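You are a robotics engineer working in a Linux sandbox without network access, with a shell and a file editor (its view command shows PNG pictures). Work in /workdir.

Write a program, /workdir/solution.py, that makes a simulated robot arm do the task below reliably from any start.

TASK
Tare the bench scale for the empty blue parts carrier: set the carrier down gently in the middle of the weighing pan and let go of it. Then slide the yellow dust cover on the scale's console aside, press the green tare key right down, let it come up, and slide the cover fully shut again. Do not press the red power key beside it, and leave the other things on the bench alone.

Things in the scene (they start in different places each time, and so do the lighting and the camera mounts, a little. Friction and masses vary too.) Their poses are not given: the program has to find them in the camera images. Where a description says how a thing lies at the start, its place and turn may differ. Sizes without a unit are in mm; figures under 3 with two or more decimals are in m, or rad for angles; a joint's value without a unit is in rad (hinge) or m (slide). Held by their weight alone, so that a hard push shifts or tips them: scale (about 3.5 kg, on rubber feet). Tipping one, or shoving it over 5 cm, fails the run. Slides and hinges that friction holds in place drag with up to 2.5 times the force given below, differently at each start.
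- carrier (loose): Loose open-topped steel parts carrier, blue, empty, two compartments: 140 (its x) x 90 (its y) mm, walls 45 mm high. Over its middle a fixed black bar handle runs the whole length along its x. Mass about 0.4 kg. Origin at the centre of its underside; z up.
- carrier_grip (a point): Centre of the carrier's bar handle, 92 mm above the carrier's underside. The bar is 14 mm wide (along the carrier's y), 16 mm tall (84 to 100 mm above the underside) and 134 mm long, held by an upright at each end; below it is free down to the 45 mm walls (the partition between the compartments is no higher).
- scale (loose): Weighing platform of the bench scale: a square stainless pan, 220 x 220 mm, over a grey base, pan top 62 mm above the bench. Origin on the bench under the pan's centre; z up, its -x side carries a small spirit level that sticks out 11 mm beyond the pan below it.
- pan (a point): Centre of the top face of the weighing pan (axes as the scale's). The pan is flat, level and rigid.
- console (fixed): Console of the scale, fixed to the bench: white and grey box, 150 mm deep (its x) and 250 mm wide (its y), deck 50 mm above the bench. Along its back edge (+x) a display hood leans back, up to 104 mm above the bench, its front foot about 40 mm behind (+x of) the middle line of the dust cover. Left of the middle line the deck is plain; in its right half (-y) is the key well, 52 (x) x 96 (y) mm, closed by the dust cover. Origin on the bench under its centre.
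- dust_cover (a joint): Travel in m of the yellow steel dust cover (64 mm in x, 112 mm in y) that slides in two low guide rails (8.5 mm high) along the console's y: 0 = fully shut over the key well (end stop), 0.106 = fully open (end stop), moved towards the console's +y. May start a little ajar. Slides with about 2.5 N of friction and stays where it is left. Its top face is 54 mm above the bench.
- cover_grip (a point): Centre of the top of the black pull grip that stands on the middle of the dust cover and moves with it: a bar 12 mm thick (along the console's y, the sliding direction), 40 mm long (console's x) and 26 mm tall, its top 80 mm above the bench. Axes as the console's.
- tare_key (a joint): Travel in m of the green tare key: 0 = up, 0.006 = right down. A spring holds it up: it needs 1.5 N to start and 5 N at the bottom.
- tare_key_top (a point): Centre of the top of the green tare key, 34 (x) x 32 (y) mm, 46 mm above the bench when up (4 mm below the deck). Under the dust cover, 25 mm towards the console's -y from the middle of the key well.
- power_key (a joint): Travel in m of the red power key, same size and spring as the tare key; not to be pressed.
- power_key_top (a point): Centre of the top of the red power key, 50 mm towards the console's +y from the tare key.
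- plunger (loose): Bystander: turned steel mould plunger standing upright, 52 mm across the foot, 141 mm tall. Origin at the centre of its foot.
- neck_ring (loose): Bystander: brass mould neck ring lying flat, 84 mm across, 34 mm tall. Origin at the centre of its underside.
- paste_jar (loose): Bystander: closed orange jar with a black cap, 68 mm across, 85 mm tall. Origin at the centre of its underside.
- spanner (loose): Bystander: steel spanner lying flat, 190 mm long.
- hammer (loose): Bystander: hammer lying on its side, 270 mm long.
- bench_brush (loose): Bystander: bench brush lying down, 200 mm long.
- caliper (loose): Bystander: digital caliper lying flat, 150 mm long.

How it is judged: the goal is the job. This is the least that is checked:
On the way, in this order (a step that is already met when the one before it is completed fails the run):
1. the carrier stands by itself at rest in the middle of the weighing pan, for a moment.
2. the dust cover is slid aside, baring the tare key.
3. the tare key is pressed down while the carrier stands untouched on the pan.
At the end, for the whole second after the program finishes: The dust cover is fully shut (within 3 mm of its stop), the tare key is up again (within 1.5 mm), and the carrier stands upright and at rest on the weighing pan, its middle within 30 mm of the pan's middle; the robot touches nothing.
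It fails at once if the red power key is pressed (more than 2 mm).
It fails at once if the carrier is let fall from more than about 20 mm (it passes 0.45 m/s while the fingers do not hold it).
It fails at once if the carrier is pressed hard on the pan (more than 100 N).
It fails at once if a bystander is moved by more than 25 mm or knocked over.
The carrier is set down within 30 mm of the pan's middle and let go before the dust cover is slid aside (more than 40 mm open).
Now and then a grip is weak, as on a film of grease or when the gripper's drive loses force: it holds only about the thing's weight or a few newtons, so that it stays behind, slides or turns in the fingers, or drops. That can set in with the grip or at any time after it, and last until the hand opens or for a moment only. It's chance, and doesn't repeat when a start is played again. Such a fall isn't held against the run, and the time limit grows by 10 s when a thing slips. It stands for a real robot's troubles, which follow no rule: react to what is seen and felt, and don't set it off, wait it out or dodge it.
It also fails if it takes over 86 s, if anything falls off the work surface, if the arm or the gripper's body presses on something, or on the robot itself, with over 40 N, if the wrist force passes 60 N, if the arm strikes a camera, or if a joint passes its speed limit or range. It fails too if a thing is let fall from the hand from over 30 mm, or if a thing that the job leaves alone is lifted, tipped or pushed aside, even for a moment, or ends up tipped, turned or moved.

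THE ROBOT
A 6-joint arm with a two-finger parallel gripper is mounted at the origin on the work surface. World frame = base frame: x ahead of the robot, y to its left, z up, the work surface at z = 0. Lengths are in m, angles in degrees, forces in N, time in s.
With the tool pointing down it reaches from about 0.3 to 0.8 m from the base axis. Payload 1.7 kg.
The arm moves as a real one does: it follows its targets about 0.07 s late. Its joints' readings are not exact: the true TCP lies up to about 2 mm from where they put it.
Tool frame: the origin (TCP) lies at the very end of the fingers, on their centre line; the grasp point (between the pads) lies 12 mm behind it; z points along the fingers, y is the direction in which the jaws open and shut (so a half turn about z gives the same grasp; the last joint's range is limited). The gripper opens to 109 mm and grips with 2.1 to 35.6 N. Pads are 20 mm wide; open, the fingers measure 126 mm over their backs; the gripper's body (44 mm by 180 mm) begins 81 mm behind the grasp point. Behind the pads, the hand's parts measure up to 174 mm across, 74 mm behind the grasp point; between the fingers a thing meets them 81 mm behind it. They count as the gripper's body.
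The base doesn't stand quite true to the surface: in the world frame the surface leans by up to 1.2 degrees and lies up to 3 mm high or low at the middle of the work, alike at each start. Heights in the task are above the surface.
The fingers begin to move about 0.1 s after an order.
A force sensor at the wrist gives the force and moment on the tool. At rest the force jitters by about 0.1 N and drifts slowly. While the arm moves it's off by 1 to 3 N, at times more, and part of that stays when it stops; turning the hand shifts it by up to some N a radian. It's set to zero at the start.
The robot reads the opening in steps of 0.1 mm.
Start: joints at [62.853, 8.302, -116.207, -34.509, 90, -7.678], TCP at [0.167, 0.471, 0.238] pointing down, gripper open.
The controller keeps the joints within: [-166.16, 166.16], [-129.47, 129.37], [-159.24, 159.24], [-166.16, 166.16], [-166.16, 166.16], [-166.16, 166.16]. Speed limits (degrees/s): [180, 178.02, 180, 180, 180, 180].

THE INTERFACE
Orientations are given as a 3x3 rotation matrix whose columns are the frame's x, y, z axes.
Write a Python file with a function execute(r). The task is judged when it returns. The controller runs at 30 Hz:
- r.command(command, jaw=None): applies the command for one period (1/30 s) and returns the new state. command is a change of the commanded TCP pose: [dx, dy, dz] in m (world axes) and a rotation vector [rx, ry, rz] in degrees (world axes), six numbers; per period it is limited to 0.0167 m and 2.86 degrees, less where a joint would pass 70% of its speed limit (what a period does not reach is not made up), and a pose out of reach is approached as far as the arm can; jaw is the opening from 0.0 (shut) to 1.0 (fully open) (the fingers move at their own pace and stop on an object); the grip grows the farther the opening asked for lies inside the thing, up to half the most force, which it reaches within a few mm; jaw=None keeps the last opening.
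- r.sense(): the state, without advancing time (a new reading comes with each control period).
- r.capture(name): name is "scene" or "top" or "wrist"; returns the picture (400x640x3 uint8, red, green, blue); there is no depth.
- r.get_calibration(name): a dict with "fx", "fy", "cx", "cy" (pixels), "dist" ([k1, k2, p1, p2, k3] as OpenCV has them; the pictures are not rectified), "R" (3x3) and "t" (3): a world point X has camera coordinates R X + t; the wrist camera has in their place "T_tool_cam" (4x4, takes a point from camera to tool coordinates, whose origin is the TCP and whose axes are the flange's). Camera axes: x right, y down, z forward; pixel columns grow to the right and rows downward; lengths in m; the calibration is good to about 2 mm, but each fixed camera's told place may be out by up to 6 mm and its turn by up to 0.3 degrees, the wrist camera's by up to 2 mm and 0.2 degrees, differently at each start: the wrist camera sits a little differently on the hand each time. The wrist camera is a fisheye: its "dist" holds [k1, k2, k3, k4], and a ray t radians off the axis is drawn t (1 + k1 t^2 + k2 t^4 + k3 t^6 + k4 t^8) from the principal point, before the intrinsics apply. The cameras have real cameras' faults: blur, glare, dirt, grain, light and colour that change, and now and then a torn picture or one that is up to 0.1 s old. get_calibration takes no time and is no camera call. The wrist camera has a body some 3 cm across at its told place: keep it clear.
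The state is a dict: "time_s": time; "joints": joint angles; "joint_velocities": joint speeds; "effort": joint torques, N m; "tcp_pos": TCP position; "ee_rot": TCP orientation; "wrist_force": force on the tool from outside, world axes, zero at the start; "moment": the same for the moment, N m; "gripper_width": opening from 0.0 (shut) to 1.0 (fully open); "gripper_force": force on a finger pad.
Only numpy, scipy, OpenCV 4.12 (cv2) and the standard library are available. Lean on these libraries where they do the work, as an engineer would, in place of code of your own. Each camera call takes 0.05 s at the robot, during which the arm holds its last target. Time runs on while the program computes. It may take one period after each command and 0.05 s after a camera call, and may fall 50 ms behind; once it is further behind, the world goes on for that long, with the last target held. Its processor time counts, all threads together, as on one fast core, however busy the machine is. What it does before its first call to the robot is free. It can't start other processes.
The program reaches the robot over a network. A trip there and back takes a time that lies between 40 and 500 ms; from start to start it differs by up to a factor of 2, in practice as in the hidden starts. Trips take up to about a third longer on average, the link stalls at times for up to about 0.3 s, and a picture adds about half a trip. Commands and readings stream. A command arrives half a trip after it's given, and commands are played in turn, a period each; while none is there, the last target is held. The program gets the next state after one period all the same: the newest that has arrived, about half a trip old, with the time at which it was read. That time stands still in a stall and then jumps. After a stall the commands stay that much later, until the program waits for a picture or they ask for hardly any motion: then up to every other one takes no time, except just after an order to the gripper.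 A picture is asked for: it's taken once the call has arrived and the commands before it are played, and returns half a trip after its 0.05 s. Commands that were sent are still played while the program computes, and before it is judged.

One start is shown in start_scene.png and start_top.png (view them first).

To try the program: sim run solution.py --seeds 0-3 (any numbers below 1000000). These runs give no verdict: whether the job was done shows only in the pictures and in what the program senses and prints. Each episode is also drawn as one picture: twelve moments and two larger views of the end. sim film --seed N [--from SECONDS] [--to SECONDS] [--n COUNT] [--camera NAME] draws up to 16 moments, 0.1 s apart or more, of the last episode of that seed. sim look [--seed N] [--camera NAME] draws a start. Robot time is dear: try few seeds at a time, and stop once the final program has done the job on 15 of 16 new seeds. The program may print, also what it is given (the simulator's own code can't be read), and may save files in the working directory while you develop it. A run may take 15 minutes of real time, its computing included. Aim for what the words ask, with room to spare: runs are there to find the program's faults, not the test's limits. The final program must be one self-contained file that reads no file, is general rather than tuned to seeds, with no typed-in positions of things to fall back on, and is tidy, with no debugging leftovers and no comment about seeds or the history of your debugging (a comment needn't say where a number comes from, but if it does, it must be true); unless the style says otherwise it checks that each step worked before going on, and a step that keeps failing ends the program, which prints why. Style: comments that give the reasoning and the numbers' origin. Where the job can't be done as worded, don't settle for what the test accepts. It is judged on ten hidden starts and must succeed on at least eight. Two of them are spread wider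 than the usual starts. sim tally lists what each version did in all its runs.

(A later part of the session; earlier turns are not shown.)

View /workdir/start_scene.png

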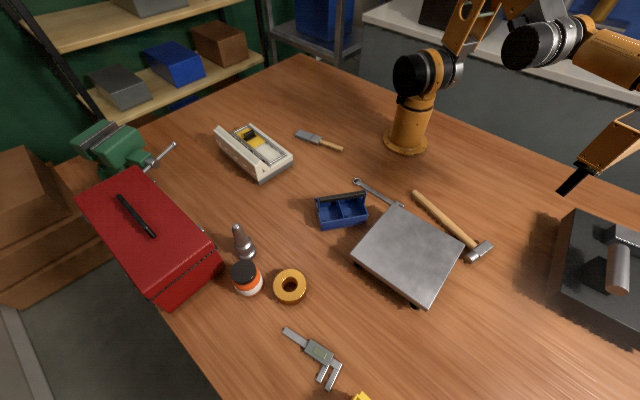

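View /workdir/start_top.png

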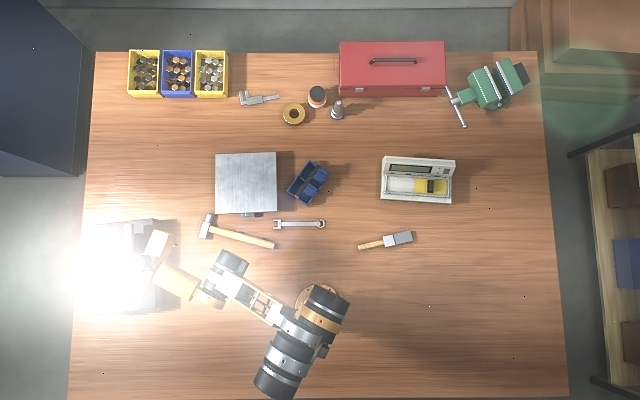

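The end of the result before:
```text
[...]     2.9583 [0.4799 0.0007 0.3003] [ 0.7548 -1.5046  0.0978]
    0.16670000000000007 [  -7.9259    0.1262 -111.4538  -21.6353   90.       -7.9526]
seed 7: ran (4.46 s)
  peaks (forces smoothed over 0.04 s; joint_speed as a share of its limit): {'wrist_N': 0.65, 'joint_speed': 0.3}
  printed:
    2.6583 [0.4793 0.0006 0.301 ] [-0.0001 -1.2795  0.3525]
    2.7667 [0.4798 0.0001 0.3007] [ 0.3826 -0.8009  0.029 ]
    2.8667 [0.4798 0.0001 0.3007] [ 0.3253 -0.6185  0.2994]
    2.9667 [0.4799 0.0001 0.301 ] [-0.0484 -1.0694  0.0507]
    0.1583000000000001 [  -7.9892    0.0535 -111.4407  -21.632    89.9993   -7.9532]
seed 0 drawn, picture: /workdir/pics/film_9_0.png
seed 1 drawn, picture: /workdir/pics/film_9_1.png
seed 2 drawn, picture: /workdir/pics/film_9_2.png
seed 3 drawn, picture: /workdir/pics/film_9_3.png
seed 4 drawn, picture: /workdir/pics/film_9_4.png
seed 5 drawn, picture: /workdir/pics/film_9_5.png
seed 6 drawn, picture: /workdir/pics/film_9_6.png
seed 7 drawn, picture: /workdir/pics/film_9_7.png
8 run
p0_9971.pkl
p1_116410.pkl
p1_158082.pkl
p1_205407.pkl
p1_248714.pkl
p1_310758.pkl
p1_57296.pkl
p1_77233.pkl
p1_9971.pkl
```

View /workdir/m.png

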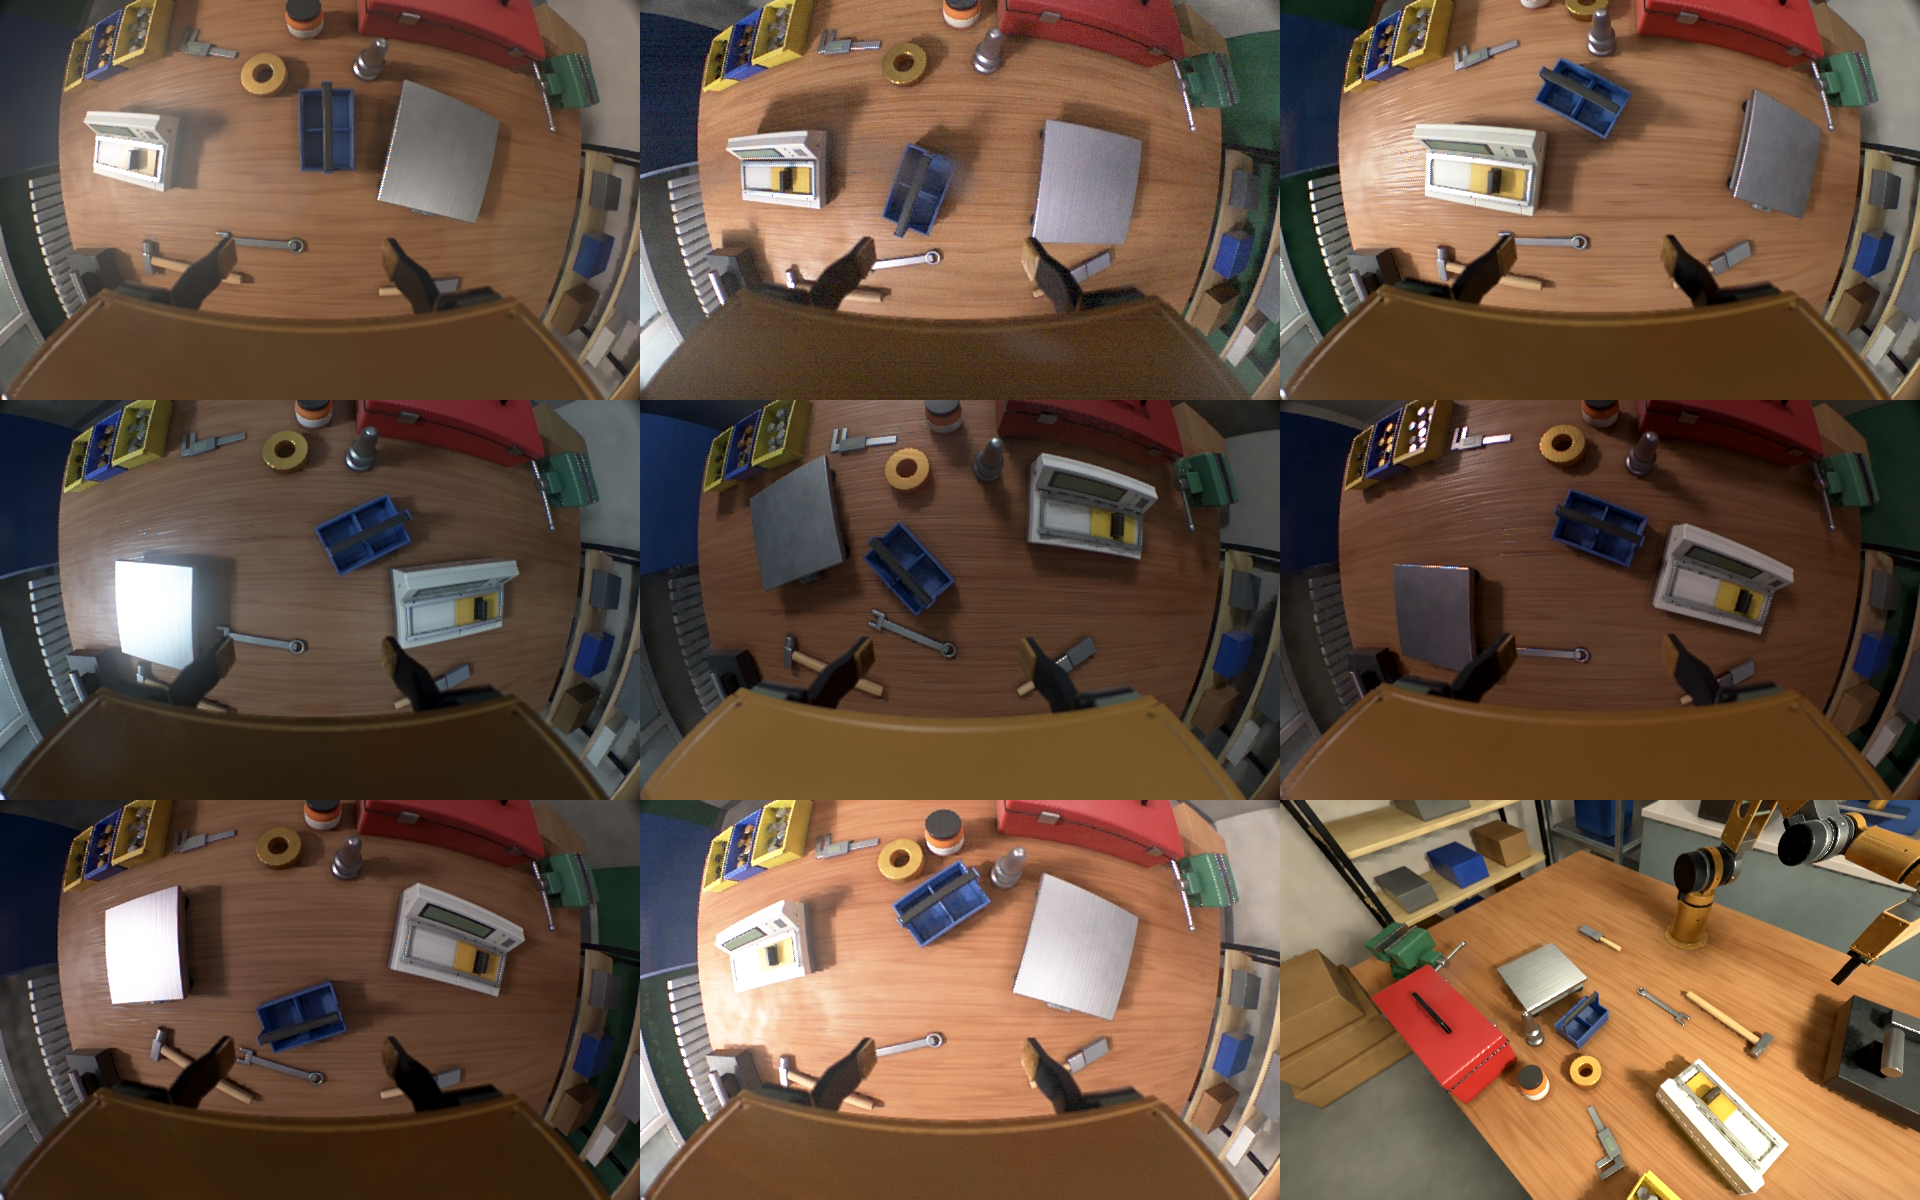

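```bash
cd /workdir; cat > vis.py <<'E'
import cv2, numpy as np
from scipy.spatial.transform import Rotation as Rot

class View:
    def __init__(self, image, cal, state):
        self.image, self.cal = image, cal
        self.fisheye = "T_tool_cam" in cal
        if self.fisheye:
            T = np.asarray(cal["T_tool_cam"])
            self.R = (state["ee_rot"] @ T[:3, :3]).T
            self.eye = state["tcp_pos"] + state["ee_rot"] @ T[:3, 3]
        else:
            self.R = np.asarray(cal["R"]); self.eye = -self.R.T @ cal["t"]
    def project(self, points):
        c, k = self.cal, self.cal["dist"]
        x, y, z = np.moveaxis((points - self.eye) @ self.R.T, -1, 0)
        rho = np.hypot(x, y) + 1e-9
        if self.fisheye:
            t = np.arctan2(rho, z); q=t*t
            s = t * (1 + q*(k[0] + q*(k[1] + q*(k[2] + q*k[3])))) / rho
        else:
            t = rho/np.maximum(z,1e-3); q = np.minimum(t*t, 2.0 if k[1]>0 else 0.8)
            s = t * (1 + q*(k[0] + q*(k[1] + q*k[4]))) / rho
        return np.stack([c["fx"]*s*x + c["cx"], c["fy"]*s*y + c["cy"]], -1)
    def sample(self, points):
        uv=self.project(points).astype(np.float32)
        return cv2.remap(self.image, uv, None, cv2.INTER_LINEAR)
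def load(f):
    import pickle
    d=pickle.load(open(f,'rb'))
    return [View(i,d['cal'][n],s) for n,i,s in d['v']]
E
cat > t1.py <<'E'
from vis import *
import glob
xs=np.arange(0.85,0.2,-0.005); ys=np.arange(0.62,-0.62,-0.005)
G=np.stack([*np.meshgrid(xs,ys,indexing='ij'),np.full((len(xs),len(ys)),0.055)],-1)
rows=[]
for f in sorted(glob.glob('data/p1*')):
    V=load(f); O=[v.sample(G) for v in V]; F=[]
    for o in O:
        L=np.log(o.astype(np.float32)+8); a=L[...,0]-L[...,2]; b=L[...,0]-L[...,1]
        print(np.median(a).round(2),np.median(b).round(2),end=' | ')
        F.append(cv2.applyColorMap(np.clip(128-100*a/np.median(a),0,255).astype(np.uint8),cv2.COLORMAP_JET)[...,::-1])
    print()
    rows.append(np.hstack(O+F))
cv2.imwrite('m.png',cv2.resize(np.vstack(rows)[...,::-1],None,fx=1.3,fy=1.3))
E
python3 t1.py
```

View /workdir/m.png

```text
0.7 0.32 | 0.88 0.36 | 0.49 0.25 | 
0.65 0.31 | 0.75 0.38 | 0.56 0.29 | 
0.61 0.3 | 0.74 0.37 | 0.59 0.3 | 
0.61 0.31 | 0.8 0.45 | 0.34 0.18 | 
0.4 0.23 | 0.63 0.33 | 0.62 0.34 | 
0.26 0.14 | 0.86 0.38 | 0.71 0.41 | 
0.56 0.28 | 0.72 0.35 | 0.58 0.34 | 
0.59 0.3 | 0.7 0.33 | 0.58 0.32 |
```

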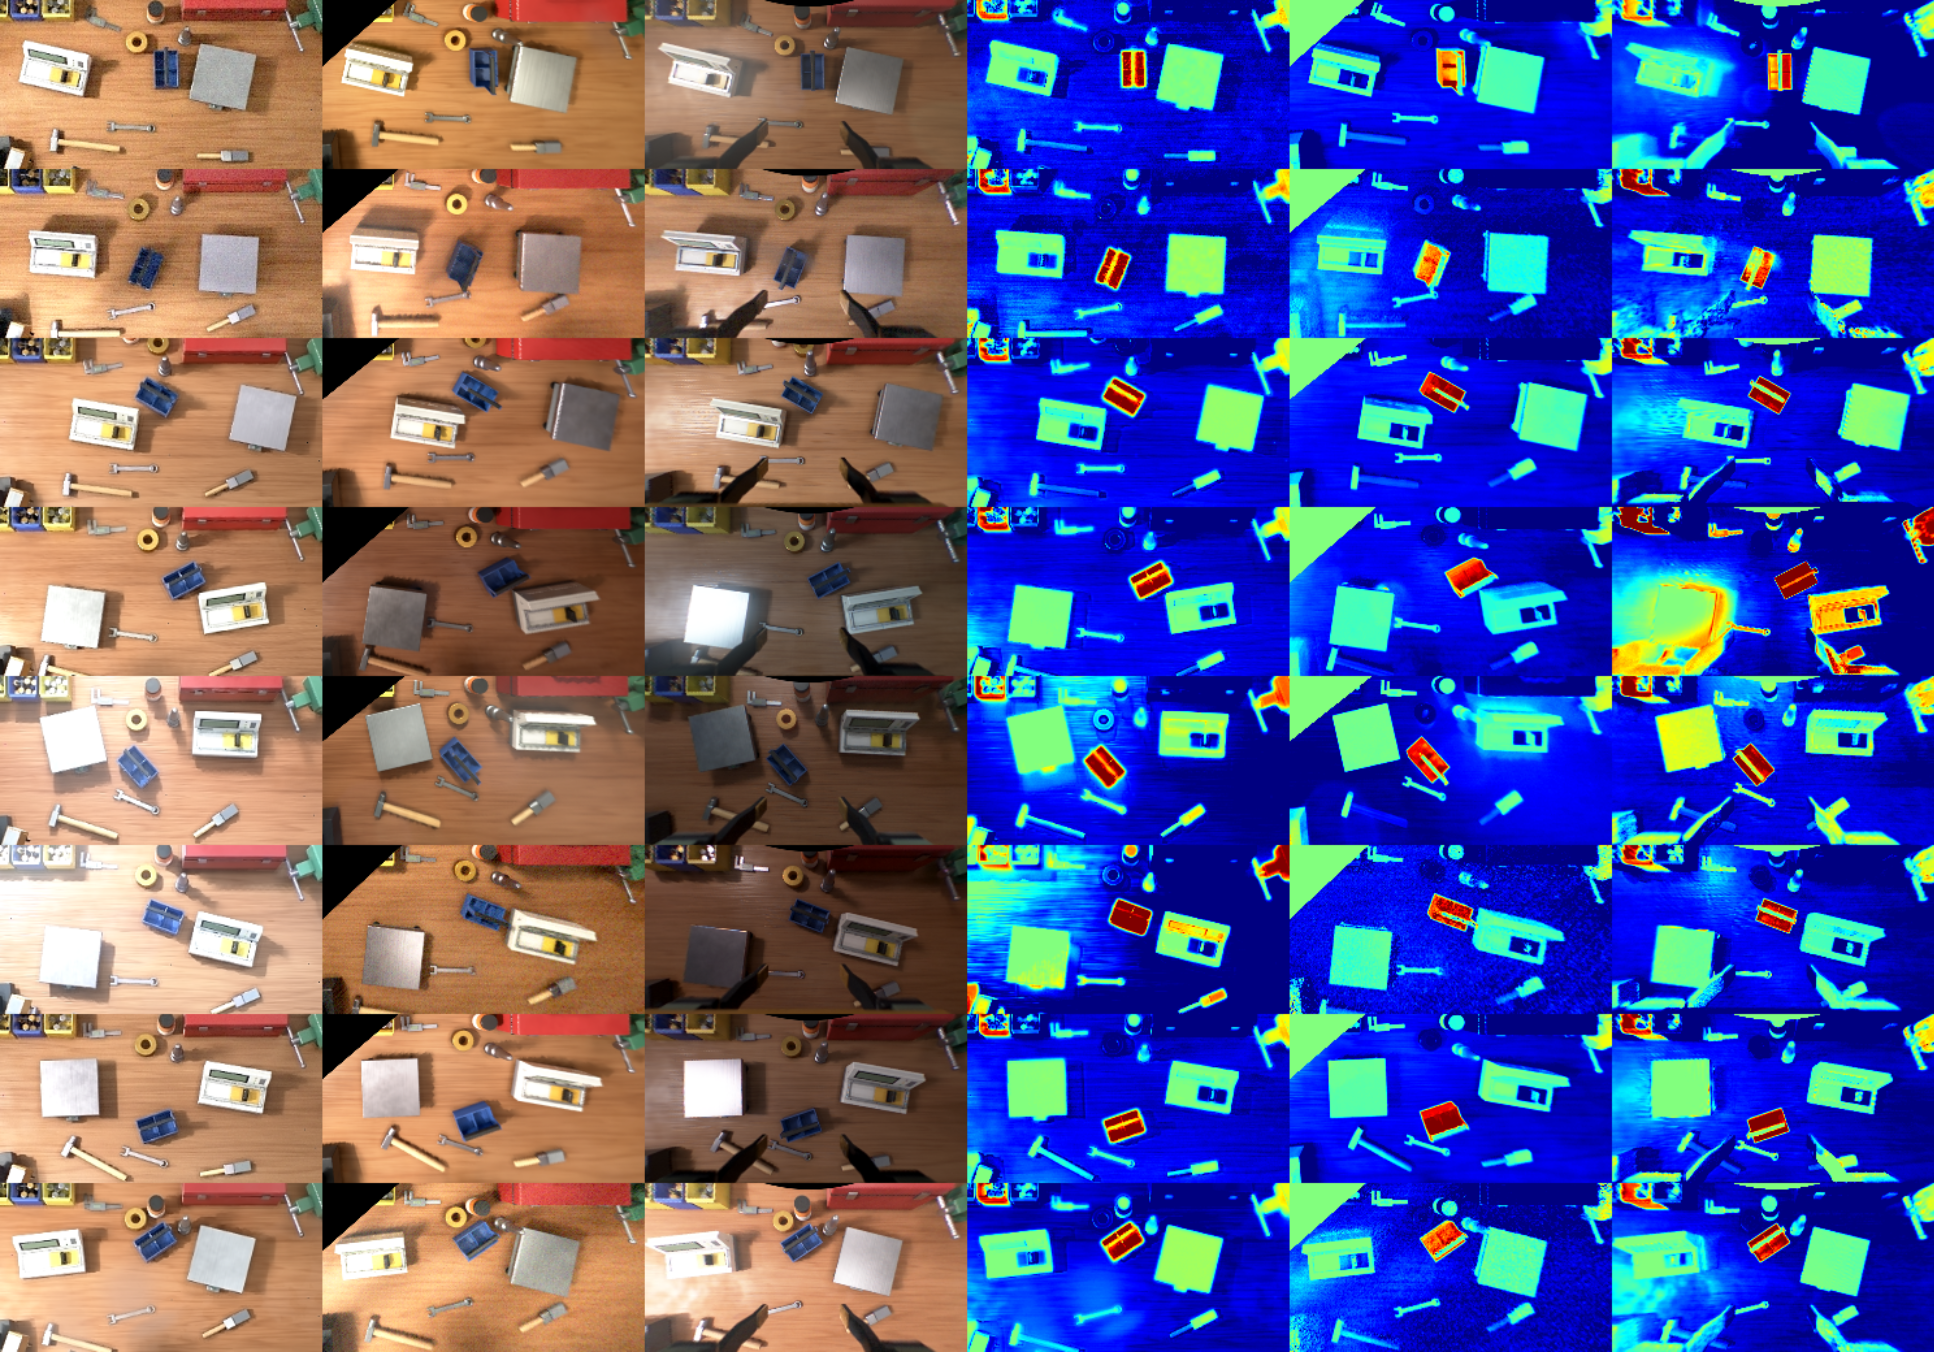

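```bash
cd /workdir; cat >> vis.py <<'E'

CELL=0.005
MAP_X=np.arange(0.10,0.95,CELL); MAP_Y=np.arange(-0.70,0.70,CELL)
def warmth_map(views, z):
    grid=np.stack([*np.meshgrid(MAP_X,MAP_Y,indexing='ij'),np.full((len(MAP_X),len(MAP_Y)),z)],-1)
    maps=[]
    for v in views:
        L=np.log(v.sample(grid).astype(np.float32)+8)
        w=L[...,0]-L[...,2]
        maps.append(np.clip(w/max(np.median(w[40:-40,40:-40]),0.15),-1,1))
    return np.median(maps,0).astype(np.float32)
def match(wmap, patches, yaws, keep=None):
    n=int(np.hypot(*patches[0][2:4])/CELL)+1
    u,v=np.mgrid[-n:n+1,-n:n+1]*CELL
    pad=cv2.copyMakeBorder(wmap,n,n,n,n,cv2.BORDER_REPLICATE)
    X,Y=np.meshgrid(MAP_X,MAP_Y,indexing='ij'); rad=np.hypot(X,Y)
    ok=(rad>0.28)&(rad<0.85)&(X>0.25)
    best=(np.inf,)
    for yaw in yaws:
        c,s=np.cos(yaw),np.sin(yaw); a,b=c*u+s*v,c*v-s*u
        T=np.zeros(u.shape,np.float32); W=T.copy()
        for x,y,hx,hy,val,w in patches:
            m=(abs(a-x)<=hx)&(abs(b-y)<=hy); T[m]=val; W[m]=w
        W/=W.sum()
        cost=cv2.matchTemplate(pad*pad,W,cv2.TM_CCORR)-2*cv2.matchTemplate(pad,W*T,cv2.TM_CCORR)+(W*T*T).sum()
        cost[~ok]=np.inf
        i,j=np.unravel_index(cost.argmin(),cost.shape)
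        best=min(best,(float(cost[i,j]),MAP_X[i],MAP_Y[j],yaw))
    return best
PAN=[(0,0,.135,.135,1,1),(0,0,.11,.11,0,1)]
CON=[(0,0,.1,.15,1,1),(0,0,.075,.125,0,1),(-.025,-.052,.032,.056,.8,2)]
CAR=[(0,0,.09,.065,.7,.5),(0,0,.07,.045,-.8,1)]
def coarse(V):
    w=warmth_map(V,0.055)
    return match(w,PAN,np.radians(np.arange(-45,45,5))),match(w,CON,np.radians(np.arange(-90,90,5))),match(warmth_map(V,0.04),CAR,np.radians(np.arange(-90,90,7.5)))
E
cat > t1.py <<'E'
from vis import *
import glob,time
cv2.setNumThreads(1)
I=[]
for f in sorted(glob.glob('data/p1*')):
    V=load(f); t=time.process_time(); R=coarse(V); print(np.round(R,3).tolist(),time.process_time()-t)
    im=cv2.cvtColor((warmth_map(V,.055)*127+128).astype(np.uint8),cv2.COLOR_GRAY2BGR); im=cv2.resize(im,None,fx=2,fy=2)
    for (c,x,y,a),P in zip(R,(PAN,CON,CAR)):
        for p in P[1:]:
            q=(np.array([[1,1],[1,-1],[-1,-1],[-1,1]])*p[2:4]+p[:2])@np.array([[np.cos(a),np.sin(a)],[-np.sin(a),np.cos(a)]])+[x,y]
            cv2.polylines(im,[((q-[MAP_X[0],MAP_Y[0]])[:,::-1]/CELL*2+1).astype(np.int32)],True,(0,0,255))
    I.append(im[::-1,::-1])
I.append(I[0])
cv2.imwrite('m.png',np.vstack([np.hstack(I[i:i+3]) for i in (0,3,6)]))
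E
python3 t1.py
```

View /workdir/m.png

```text
[[0.029, 0.545, -0.23, -0.175], [0.078, 0.585, 0.415, -0.175], [0.162, 0.58, -0.02, 0.0]] 0.18165950899999994
[[0.024, 0.485, -0.255, -0.087], [0.061, 0.53, 0.38, -0.087], [0.108, 0.47, 0.065, -0.393]] 0.14467319499999998
[[0.032, 0.55, -0.39, -0.175], [0.049, 0.52, 0.22, -0.175], [0.112, 0.635, 0.02, 1.047]] 0.14388488499999985
[[0.052, 0.425, 0.345, -0.175], [0.069, 0.46, -0.275, 0.175], [0.112, 0.575, -0.085, -1.047]] 0.14570039499999998
[[0.037, 0.61, 0.33, 0.262], [0.082, 0.63, -0.245, 0.0], [0.143, 0.515, 0.085, 0.654]] 0.14925525200000012
[[0.027, 0.42, 0.35, -0.087], [0.067, 0.495, -0.24, -0.262], [0.122, 0.58, -0.01, 1.178]] 0.14115330599999987
[[0.025, 0.565, 0.355, 0.0], [0.089, 0.57, -0.27, -0.175], [0.125, 0.42, 0.025, -1.178]] 0.14197176500000008
[[0.025, 0.55, -0.235, -0.262], [0.13, 0.58, 0.425, 0.0], [0.148, 0.63, 0.025, -1.047]] 0.14509584399999964
```

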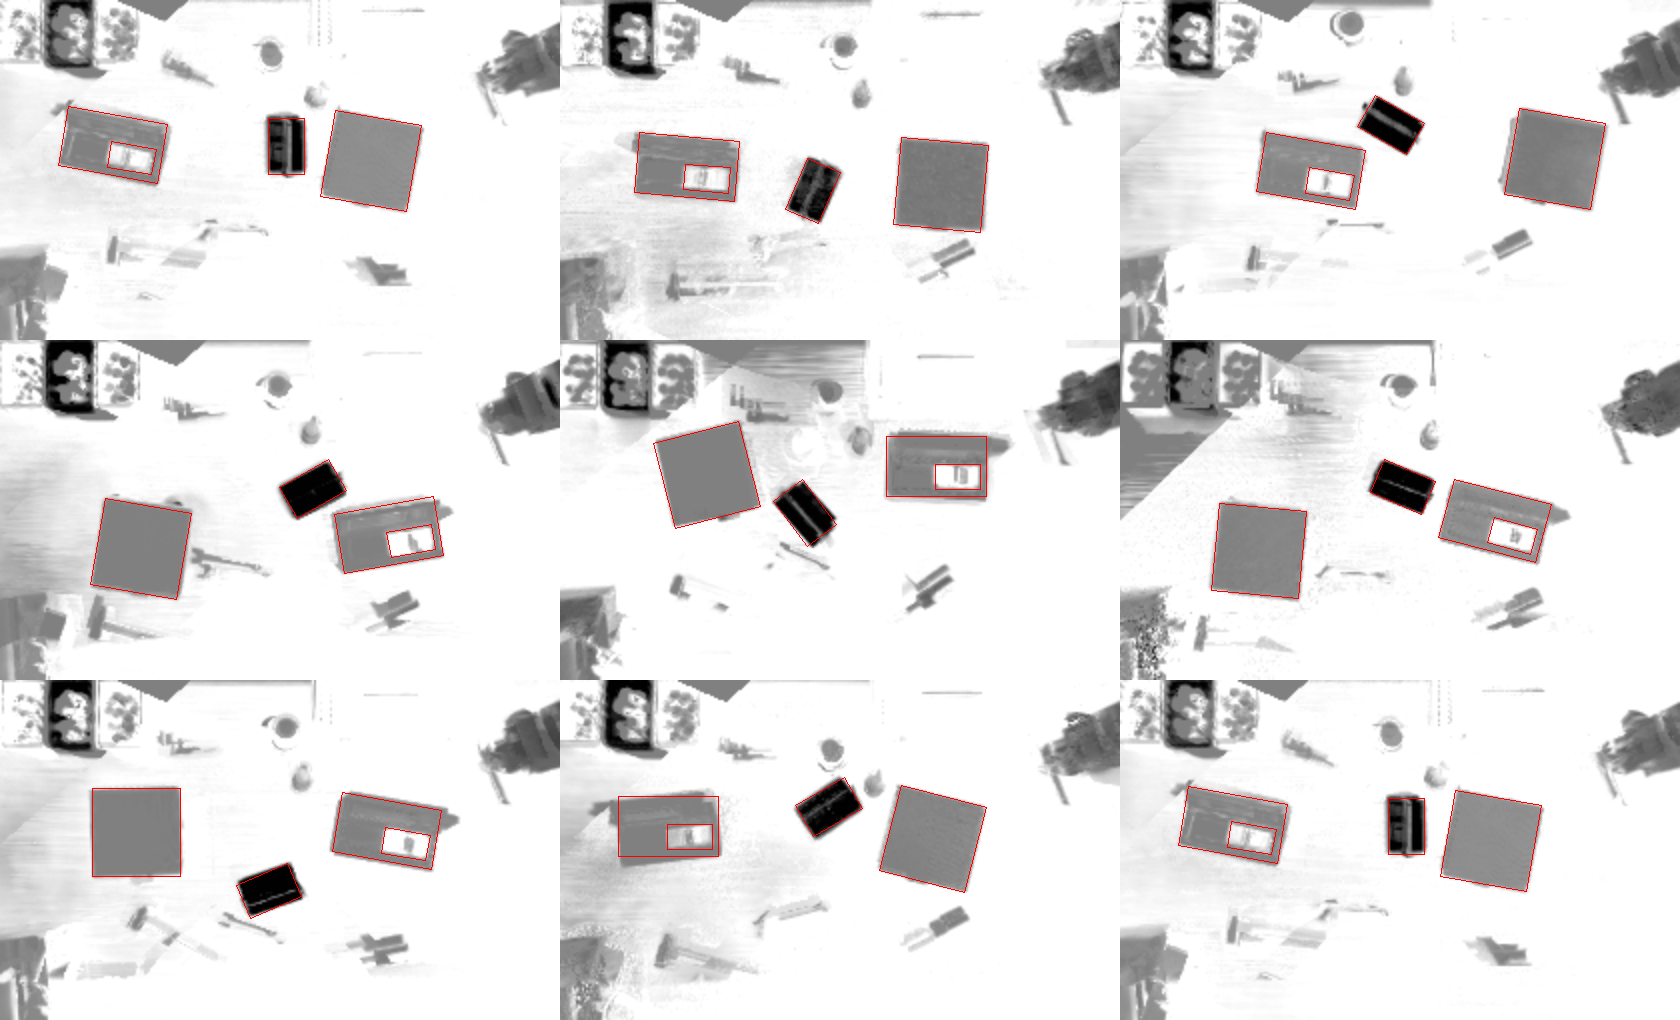

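```bash
cd /workdir; cat > arm0.py <<'E'
import pickle
def down(yaw):
    c,s=np.cos(yaw),np.sin(yaw); return np.array([[c,s,0],[s,-c,0],[0,0,-1.]])
def rz(a): return Rot.from_euler('z',a).as_matrix()
class Arm:
    def __init__(s,r):
        s.r=r; s.s=r.sense(); s.p=s.s['tcp_pos'].copy(); s.R=s.s['ee_rot'].copy()
    def move(s,p,R=None,v=0.3,jaw=None):
        R=s.R if R is None else R
        dp=np.asarray(p)-s.p; dr=Rot.from_matrix(R@s.R.T).as_rotvec(degrees=True)
        T=max(1.5*np.linalg.norm(dp)/v,1.5*np.linalg.norm(dr)/70,np.sqrt(6*np.linalg.norm(dp)/1.5),.1)
        u=np.linspace(0,1,int(T*30)+2)
        for k in np.diff(3*u**2-2*u**3): s.s=s.r.command(np.r_[dp*k,dr*k],jaw)
        s.p=np.array(p,float); s.R=R
    def wait(s,t,jaw=None):
        for i in range(int(t*30)): s.s=s.r.command(np.zeros(6),jaw)
def execute(r):
    np.set_printoptions(precision=4,suppress=True,linewidth=150)
    d={'cal':{n:r.get_calibration(n) for n in('top','scene','wrist')},'v':[]}
    def snap(n):
        i=r.capture(n); s=r.sense(); d['v'].append((n,i,s)); return View(i,d['cal'][n],s)
    A=Arm(r); V=[snap('top'),snap('scene')]
    A.move([.46,0,.3],down(0),.4); A.wait(.3); V.append(snap('wrist'))
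    pan,con,car=d['coarse']=coarse(V)
    for o,offs in((car,[(-.04,0,.17),(0,0,.13)]),(con,[(-.09,-.03,.16),(-.025,-.05,.125)]),(pan,[(-.05,0,.2)])):
        for off in offs:
            A.move(np.r_[o[1:3],0]+rz(o[3])@off,down(o[3]),jaw=.5 if o is not pan else 1); A.wait(.35); snap('wrist')
    key=int(abs(d['cal']['top']['t'][0])*1e7)
    if key in(9971,310758):
      for off in((-.07,-.07),(.07,-.07),(0,.07)):
        A.move(np.r_[pan[1:3],0]+rz(pan[3])@np.r_[off,.082],jaw=0); A.wait(.6); f0=A.s['wrist_force']; 
        if off[0]==0: snap('wrist')
        for i in range(120):
            A.s=r.command([0,0,-.0004,0,0,0]); A.p[2]-=.0004
            f=A.s['wrist_force']-f0
            if f[2]>1.5: print(A.s['time_s'],A.p[2].round(4),A.s['tcp_pos'],f)
            if f[2]>3: break
        for i in range(4): A.wait(.14); print('  ',A.s['time_s'],A.p[2].round(4),A.s['tcp_pos'],A.s['wrist_force']-f0,A.s['gripper_width'],A.s['gripper_force'])
        A.move(np.r_[A.p[:2],.082])
    pickle.dump(d,open('data/p2_%d.pkl'%key,'wb'))
E
cat vis.py arm0.py > probe2.py; sim run probe2.py --seeds 0-3
python3 -c "
import cv2,numpy as np,glob,pickle
D=[pickle.load(open(f,'rb')) for f in sorted(glob.glob('data/p2*'))]
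cv2.imwrite('m.png',np.vstack([np.hstack([d['v'][k][1][...,::-1] for k in (3,5,6)]) for d in D]))"
```

View /workdir/m.png

```text
seed 0: stopped at 25.20 s: the force at the wrist passed 60 N (25.2 s, 0.16 s of it while the program computed)
  peaks (forces smoothed over 0.04 s; joint_speed as a share of its limit): {'wrist_N': 60.11, 'joint_speed': 0.43}
  printed:
    15.9417 0.0596 [ 0.4646 -0.2841  0.062 ] [-6.883   5.3048 11.435 ]
       16.075 0.0596 [ 0.4647 -0.2842  0.0618] [-15.4305  10.693   24.4347] 0.003750689464975179 12.01785722513705
       16.2083 0.0596 [ 0.4647 -0.2842  0.0618] [-15.1787  10.4765  23.639 ] 0.003750689464975179 11.740615850073937
       16.3417 0.0596 [ 0.4647 -0.2842  0.0618] [-14.8987  10.417   23.5073] 0.003750689464975179 11.742414449217904
       16.4 0.0596 [ 0.4647 -0.2842  0.0618] [-15.1303  10.4242  23.5973] 0.003750689464975179 11.740888349422676
    20.2083 0.0572 [ 0.5998 -0.3204  0.0598] [-4.0148  2.866   5.6693]
       20.3417 0.0572 [ 0.5999 -0.3206  0.0596] [-13.6543   9.338   17.4361] 0.003750689464975179 8.70929151060409
       20.475 0.0572 [ 0.5999 -0.3205  0.0596] [-13.5799   9.4281  17.2405] 0.003750689464975179 8.621785439463565
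       20.6083 0.0572 [ 0.5999 -0.3205  0.0596] [-13.7156   9.4275  17.2856] 0.003750689464975179 8.620994307202636
       20.7417 0.0572 [ 0.5999 -0.3205  0.0596] [-13.8485   9.3499  17.013 ] 0.003750689464975179 8.61908890765335
    24.8333 0.0556 [ 0.5682 -0.167   0.0602] [-2.328   1.097   3.6448]
       24.9667 0.0556 [ 0.5684 -0.167   0.0599] [-19.2597   8.341   23.9651] 0.004688361831218974 11.7473231247277
       25.1 0.0556 [ 0.5686 -0.167   0.0598] [-35.1491  11.8188  42.1776] 0.004688361831218974 20.826305814061925
seed 1: ran (27.62 s, 0.16 s of it while the program computed)
  peaks (forces smoothed over 0.04 s; joint_speed as a share of its limit): {'wrist_N': 43.32, 'joint_speed': 0.4}
  printed:
    16.1917 0.0564 [0.5608 0.2447 0.0599] [-2.9971 -1.2858  5.3327]
       16.325 0.0564 [0.5609 0.2447 0.0597] [-19.4369  -7.3904  23.9782] 0.004688361831218974 11.595234995429564
       16.4583 0.0564 [0.561  0.2447 0.0596] [-27.1144 -10.5852  32.7388] 0.004688361831218974 16.027300647365337
       16.6 0.0564 [0.561  0.2447 0.0596] [-27.0249 -10.4047  32.6547] 0.004688361831218974 15.991761320292426
       16.725 0.0564 [0.561  0.2447 0.0596] [-27.1946 -10.358   32.8064] 0.004688361831218974 15.990836547534855
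    20.725 0.0544 [0.6962 0.2807 0.0575] [-6.0845 -2.3955  7.0733]
       20.8667 0.0544 [0.6965 0.2808 0.0574] [-13.8113  -4.9814  14.8712] 0.004688361831218974 7.373424978609364
       20.9917 0.0544 [0.6966 0.2808 0.0574] [-15.8793  -5.4838  16.786 ] 0.004688361831218974 8.474667473292357
       21.125 0.0544 [0.6966 0.2808 0.0574] [-16.0597  -5.4508  17.0271] 0.004688361831218974 8.474629318279767
       21.2583 0.0544 [0.6966 0.2808 0.0574] [-15.9305  -5.4877  17.0276] 0.004688361831218974 8.476012187638844
    25.3417 0.0564 [0.5922 0.398  0.0593] [-1.3335 -0.7085  3.3359]
       25.475 0.0564 [0.5925 0.3982 0.0592] [-11.7673  -6.3774  13.7669] 0.004688361831218974 6.841494344403998
       25.6083 0.0564 [0.5925 0.3982 0.0591] [-15.8593  -8.5963  18.0422] 0.004688361831218974 8.86003036410159
       25.7417 0.0564 [0.5925 0.3982 0.0591] [-15.9352  -8.8478  17.9194] 0.004688361831218974 8.860277561645944
       25.875 0.0564 [0.5925 0.3982 0.0591] [-15.6968  -8.5157  17.9642] 0.004688361831218974 8.860861440924737
seed 2: ran (13.83 s, 0.16 s of it while the program computed)
  peaks (forces smoothed over 0.04 s; joint_speed as a share of its limit): {'wrist_N': 1.61, 'joint_speed': 0.33}
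seed 3: ran (14.67 s, 0.16 s of it while the program computed)
  peaks (forces smoothed over 0.04 s; joint_speed as a share of its limit): {'wrist_N': 2.01, 'joint_speed': 0.46}
seed 0 drawn, picture: /workdir/pics/film_13_0.png
seed 1 drawn, picture: /workdir/pics/film_13_1.png
seed 2 drawn, picture: /workdir/pics/film_13_2.png
seed 3 drawn, picture: /workdir/pics/film_13_3.png
4 run
```

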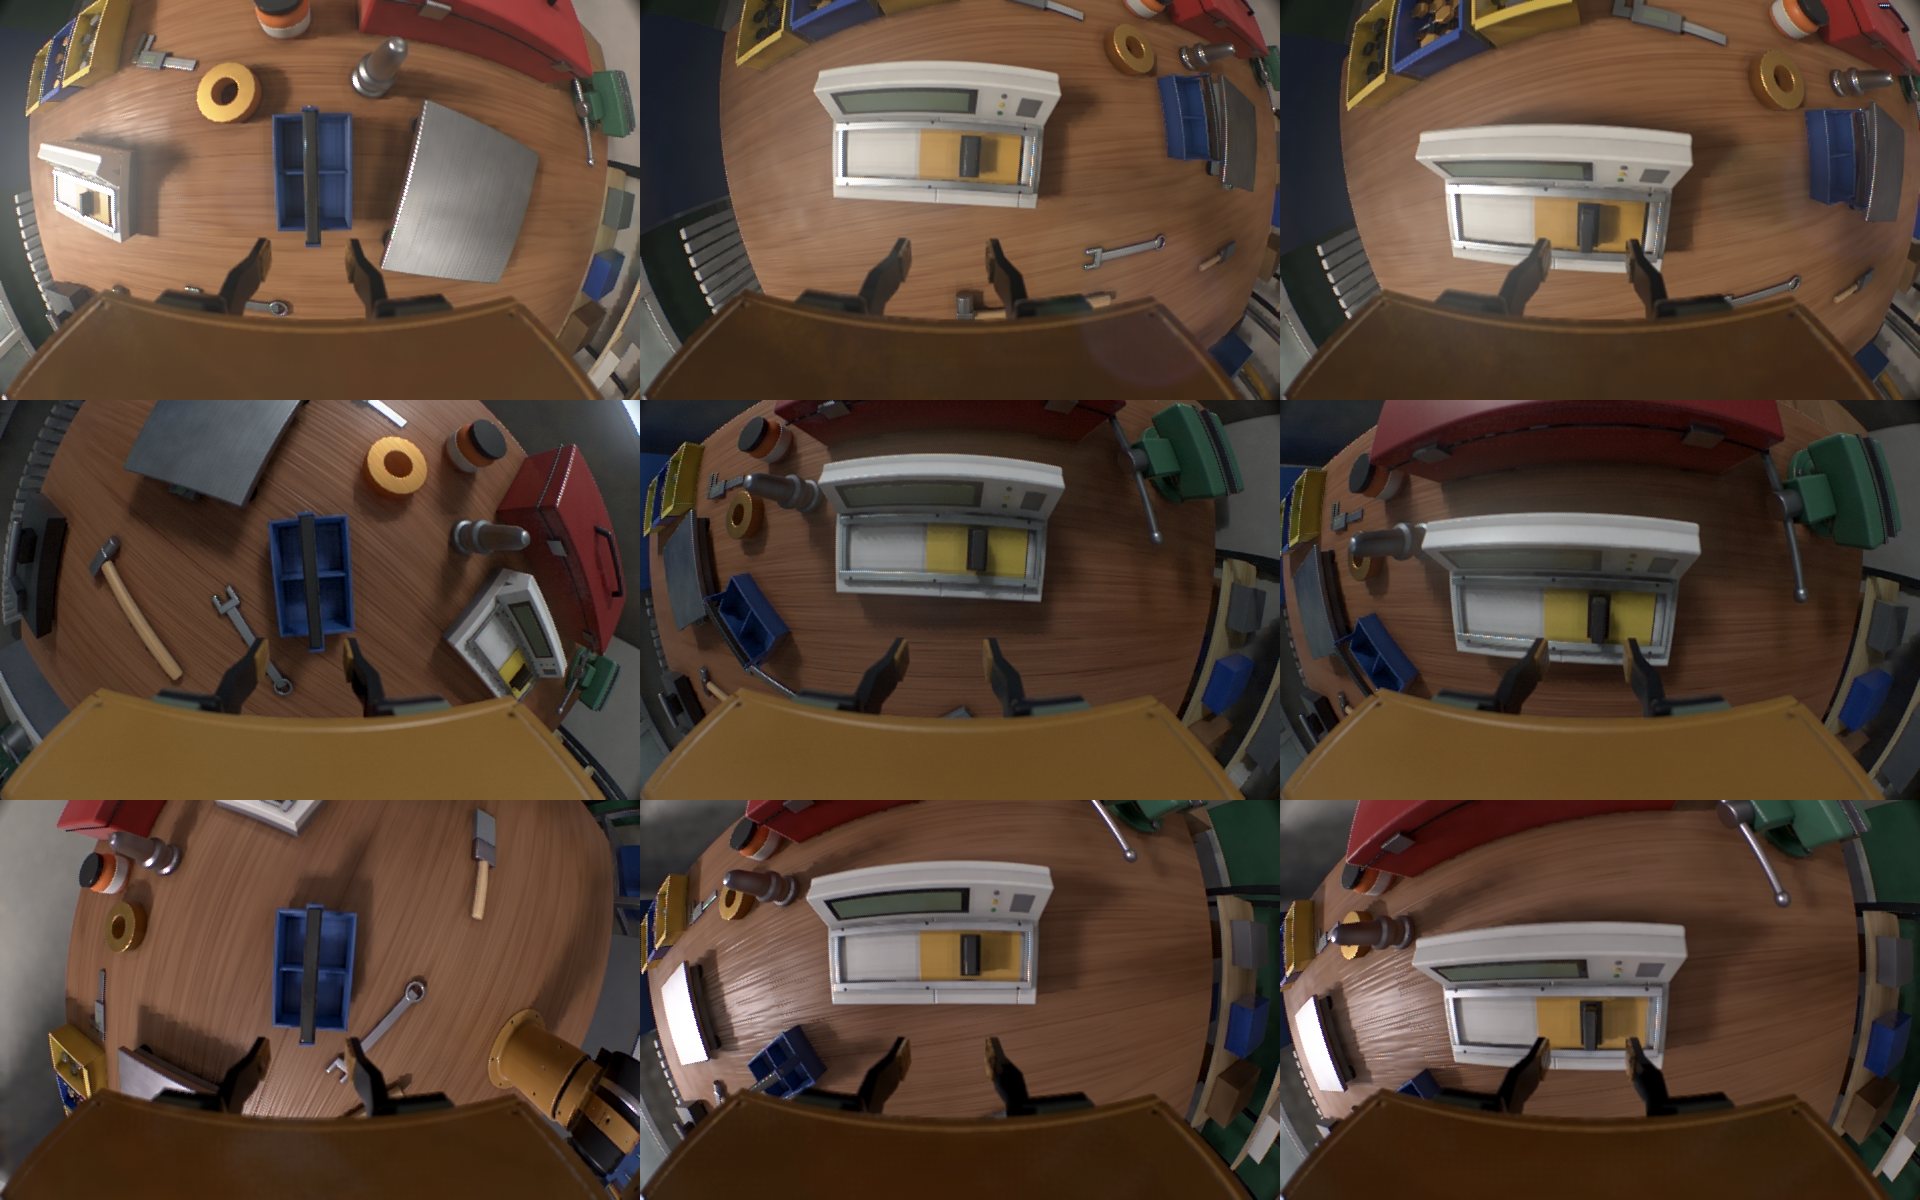

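```bash
cd /workdir; cat > t2.py <<'E'
from vis import *
import glob,pickle
I=[]
for f in sorted(glob.glob('data/p2*')):
    V=load(f); pan,con,car=pickle.load(open(f,'rb'))['coarse']; row=[]
    for o,k,h,W in((con,5,.054,.14),(con,6,.054,.14),(car,3,.045,.07),(car,3,.1,.07)):
        a,b=np.meshgrid(np.arange(.1,-.1,-.0005),np.arange(W,-W,-.0005),indexing='ij')
        P=np.stack([a,b,a*0+h],-1)@Rot.from_euler('z',o[3]).as_matrix().T+[o[1],o[2],0]
        P[...,2]+=-.0018-.0175*(P[...,0]-.568)
        im=V[k].sample(P).copy(); im=cv2.convertScaleAbs(im,alpha=1.3 if o is con else 2)
        for i in range(0,im.shape[0],20):
            for j in range(0,im.shape[1],20): im[i,j]=(255,0,0)
        cv2.circle(im,(im.shape[1]//2,200),3,(0,255,0))
        row.append(im)
    I.append(np.hstack(row))
cv2.imwrite('m.png',np.vstack(I)[...,::-1])
E
python3 t2.py
```

View /workdir/m.png

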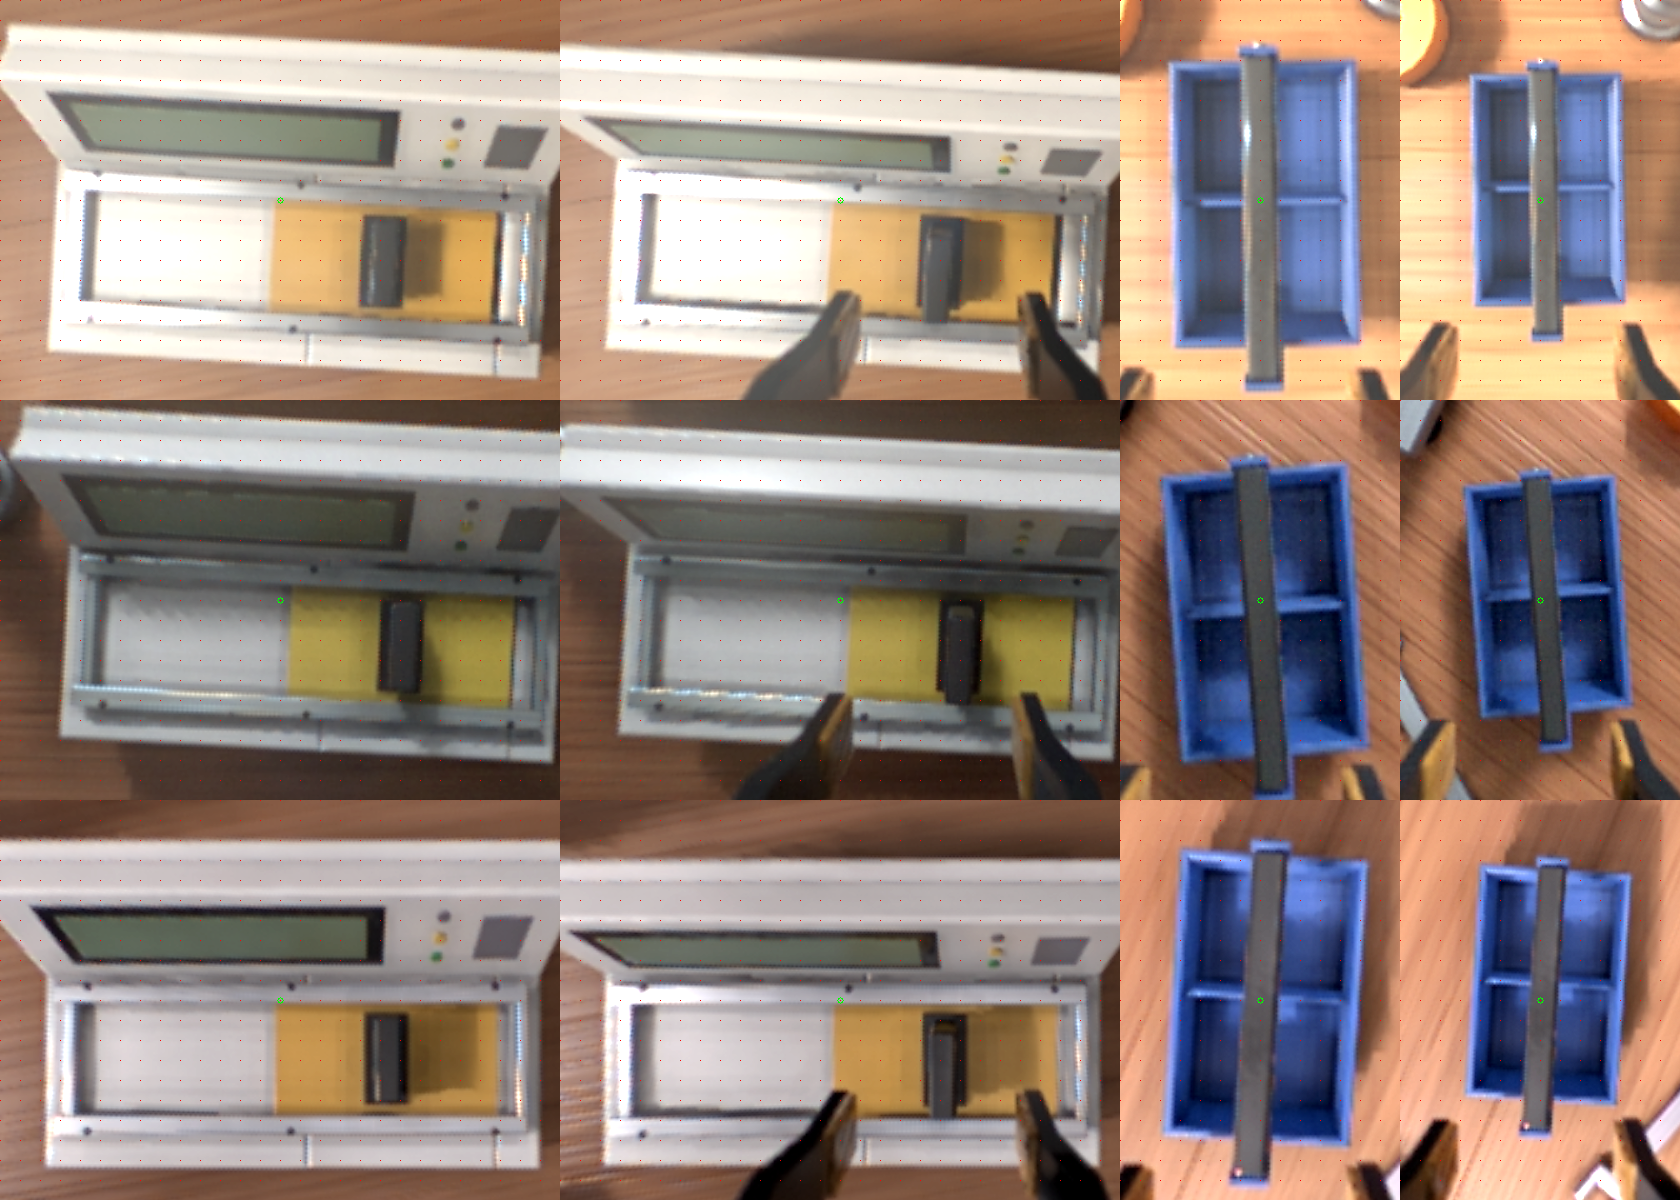

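```bash
cd /workdir; cat > t3.py <<'E'
from vis import *
import glob
I=[]
for f in sorted(glob.glob('data/p1*')):
    V=load(f); H=[]
    for z in (.08,.10,.12):
        grid=np.stack([*np.meshgrid(MAP_X,MAP_Y,indexing='ij'),np.full((len(MAP_X),len(MAP_Y)),z)],-1)
        M=[]
        for v in V:
            L=np.log(v.sample(grid).astype(np.float32)+8); w=L[...,0]-L[...,2]
            w=w/np.median(w[40:-40,40:-40]); M.append(cv2.erode(w,np.ones((3,3))))
        H.append(np.max(M,0))
    im=np.clip(np.dstack(H)*200+30,0,255).astype(np.uint8); m=np.min(H,0)
    im=cv2.cvtColor(np.clip(m*200+30,0,255).astype(np.uint8),cv2.COLOR_GRAY2BGR); im[m<.65,0]=0;im[m<.5,1]=0
    I.append(cv2.resize(im[::-1,::-1],None,fx=2,fy=2))
I.append(I[0])
cv2.imwrite('m.png',np.vstack([np.hstack(I[i:i+3]) for i in (0,3,6)]))
E
python3 t3.py
```

View /workdir/m.png

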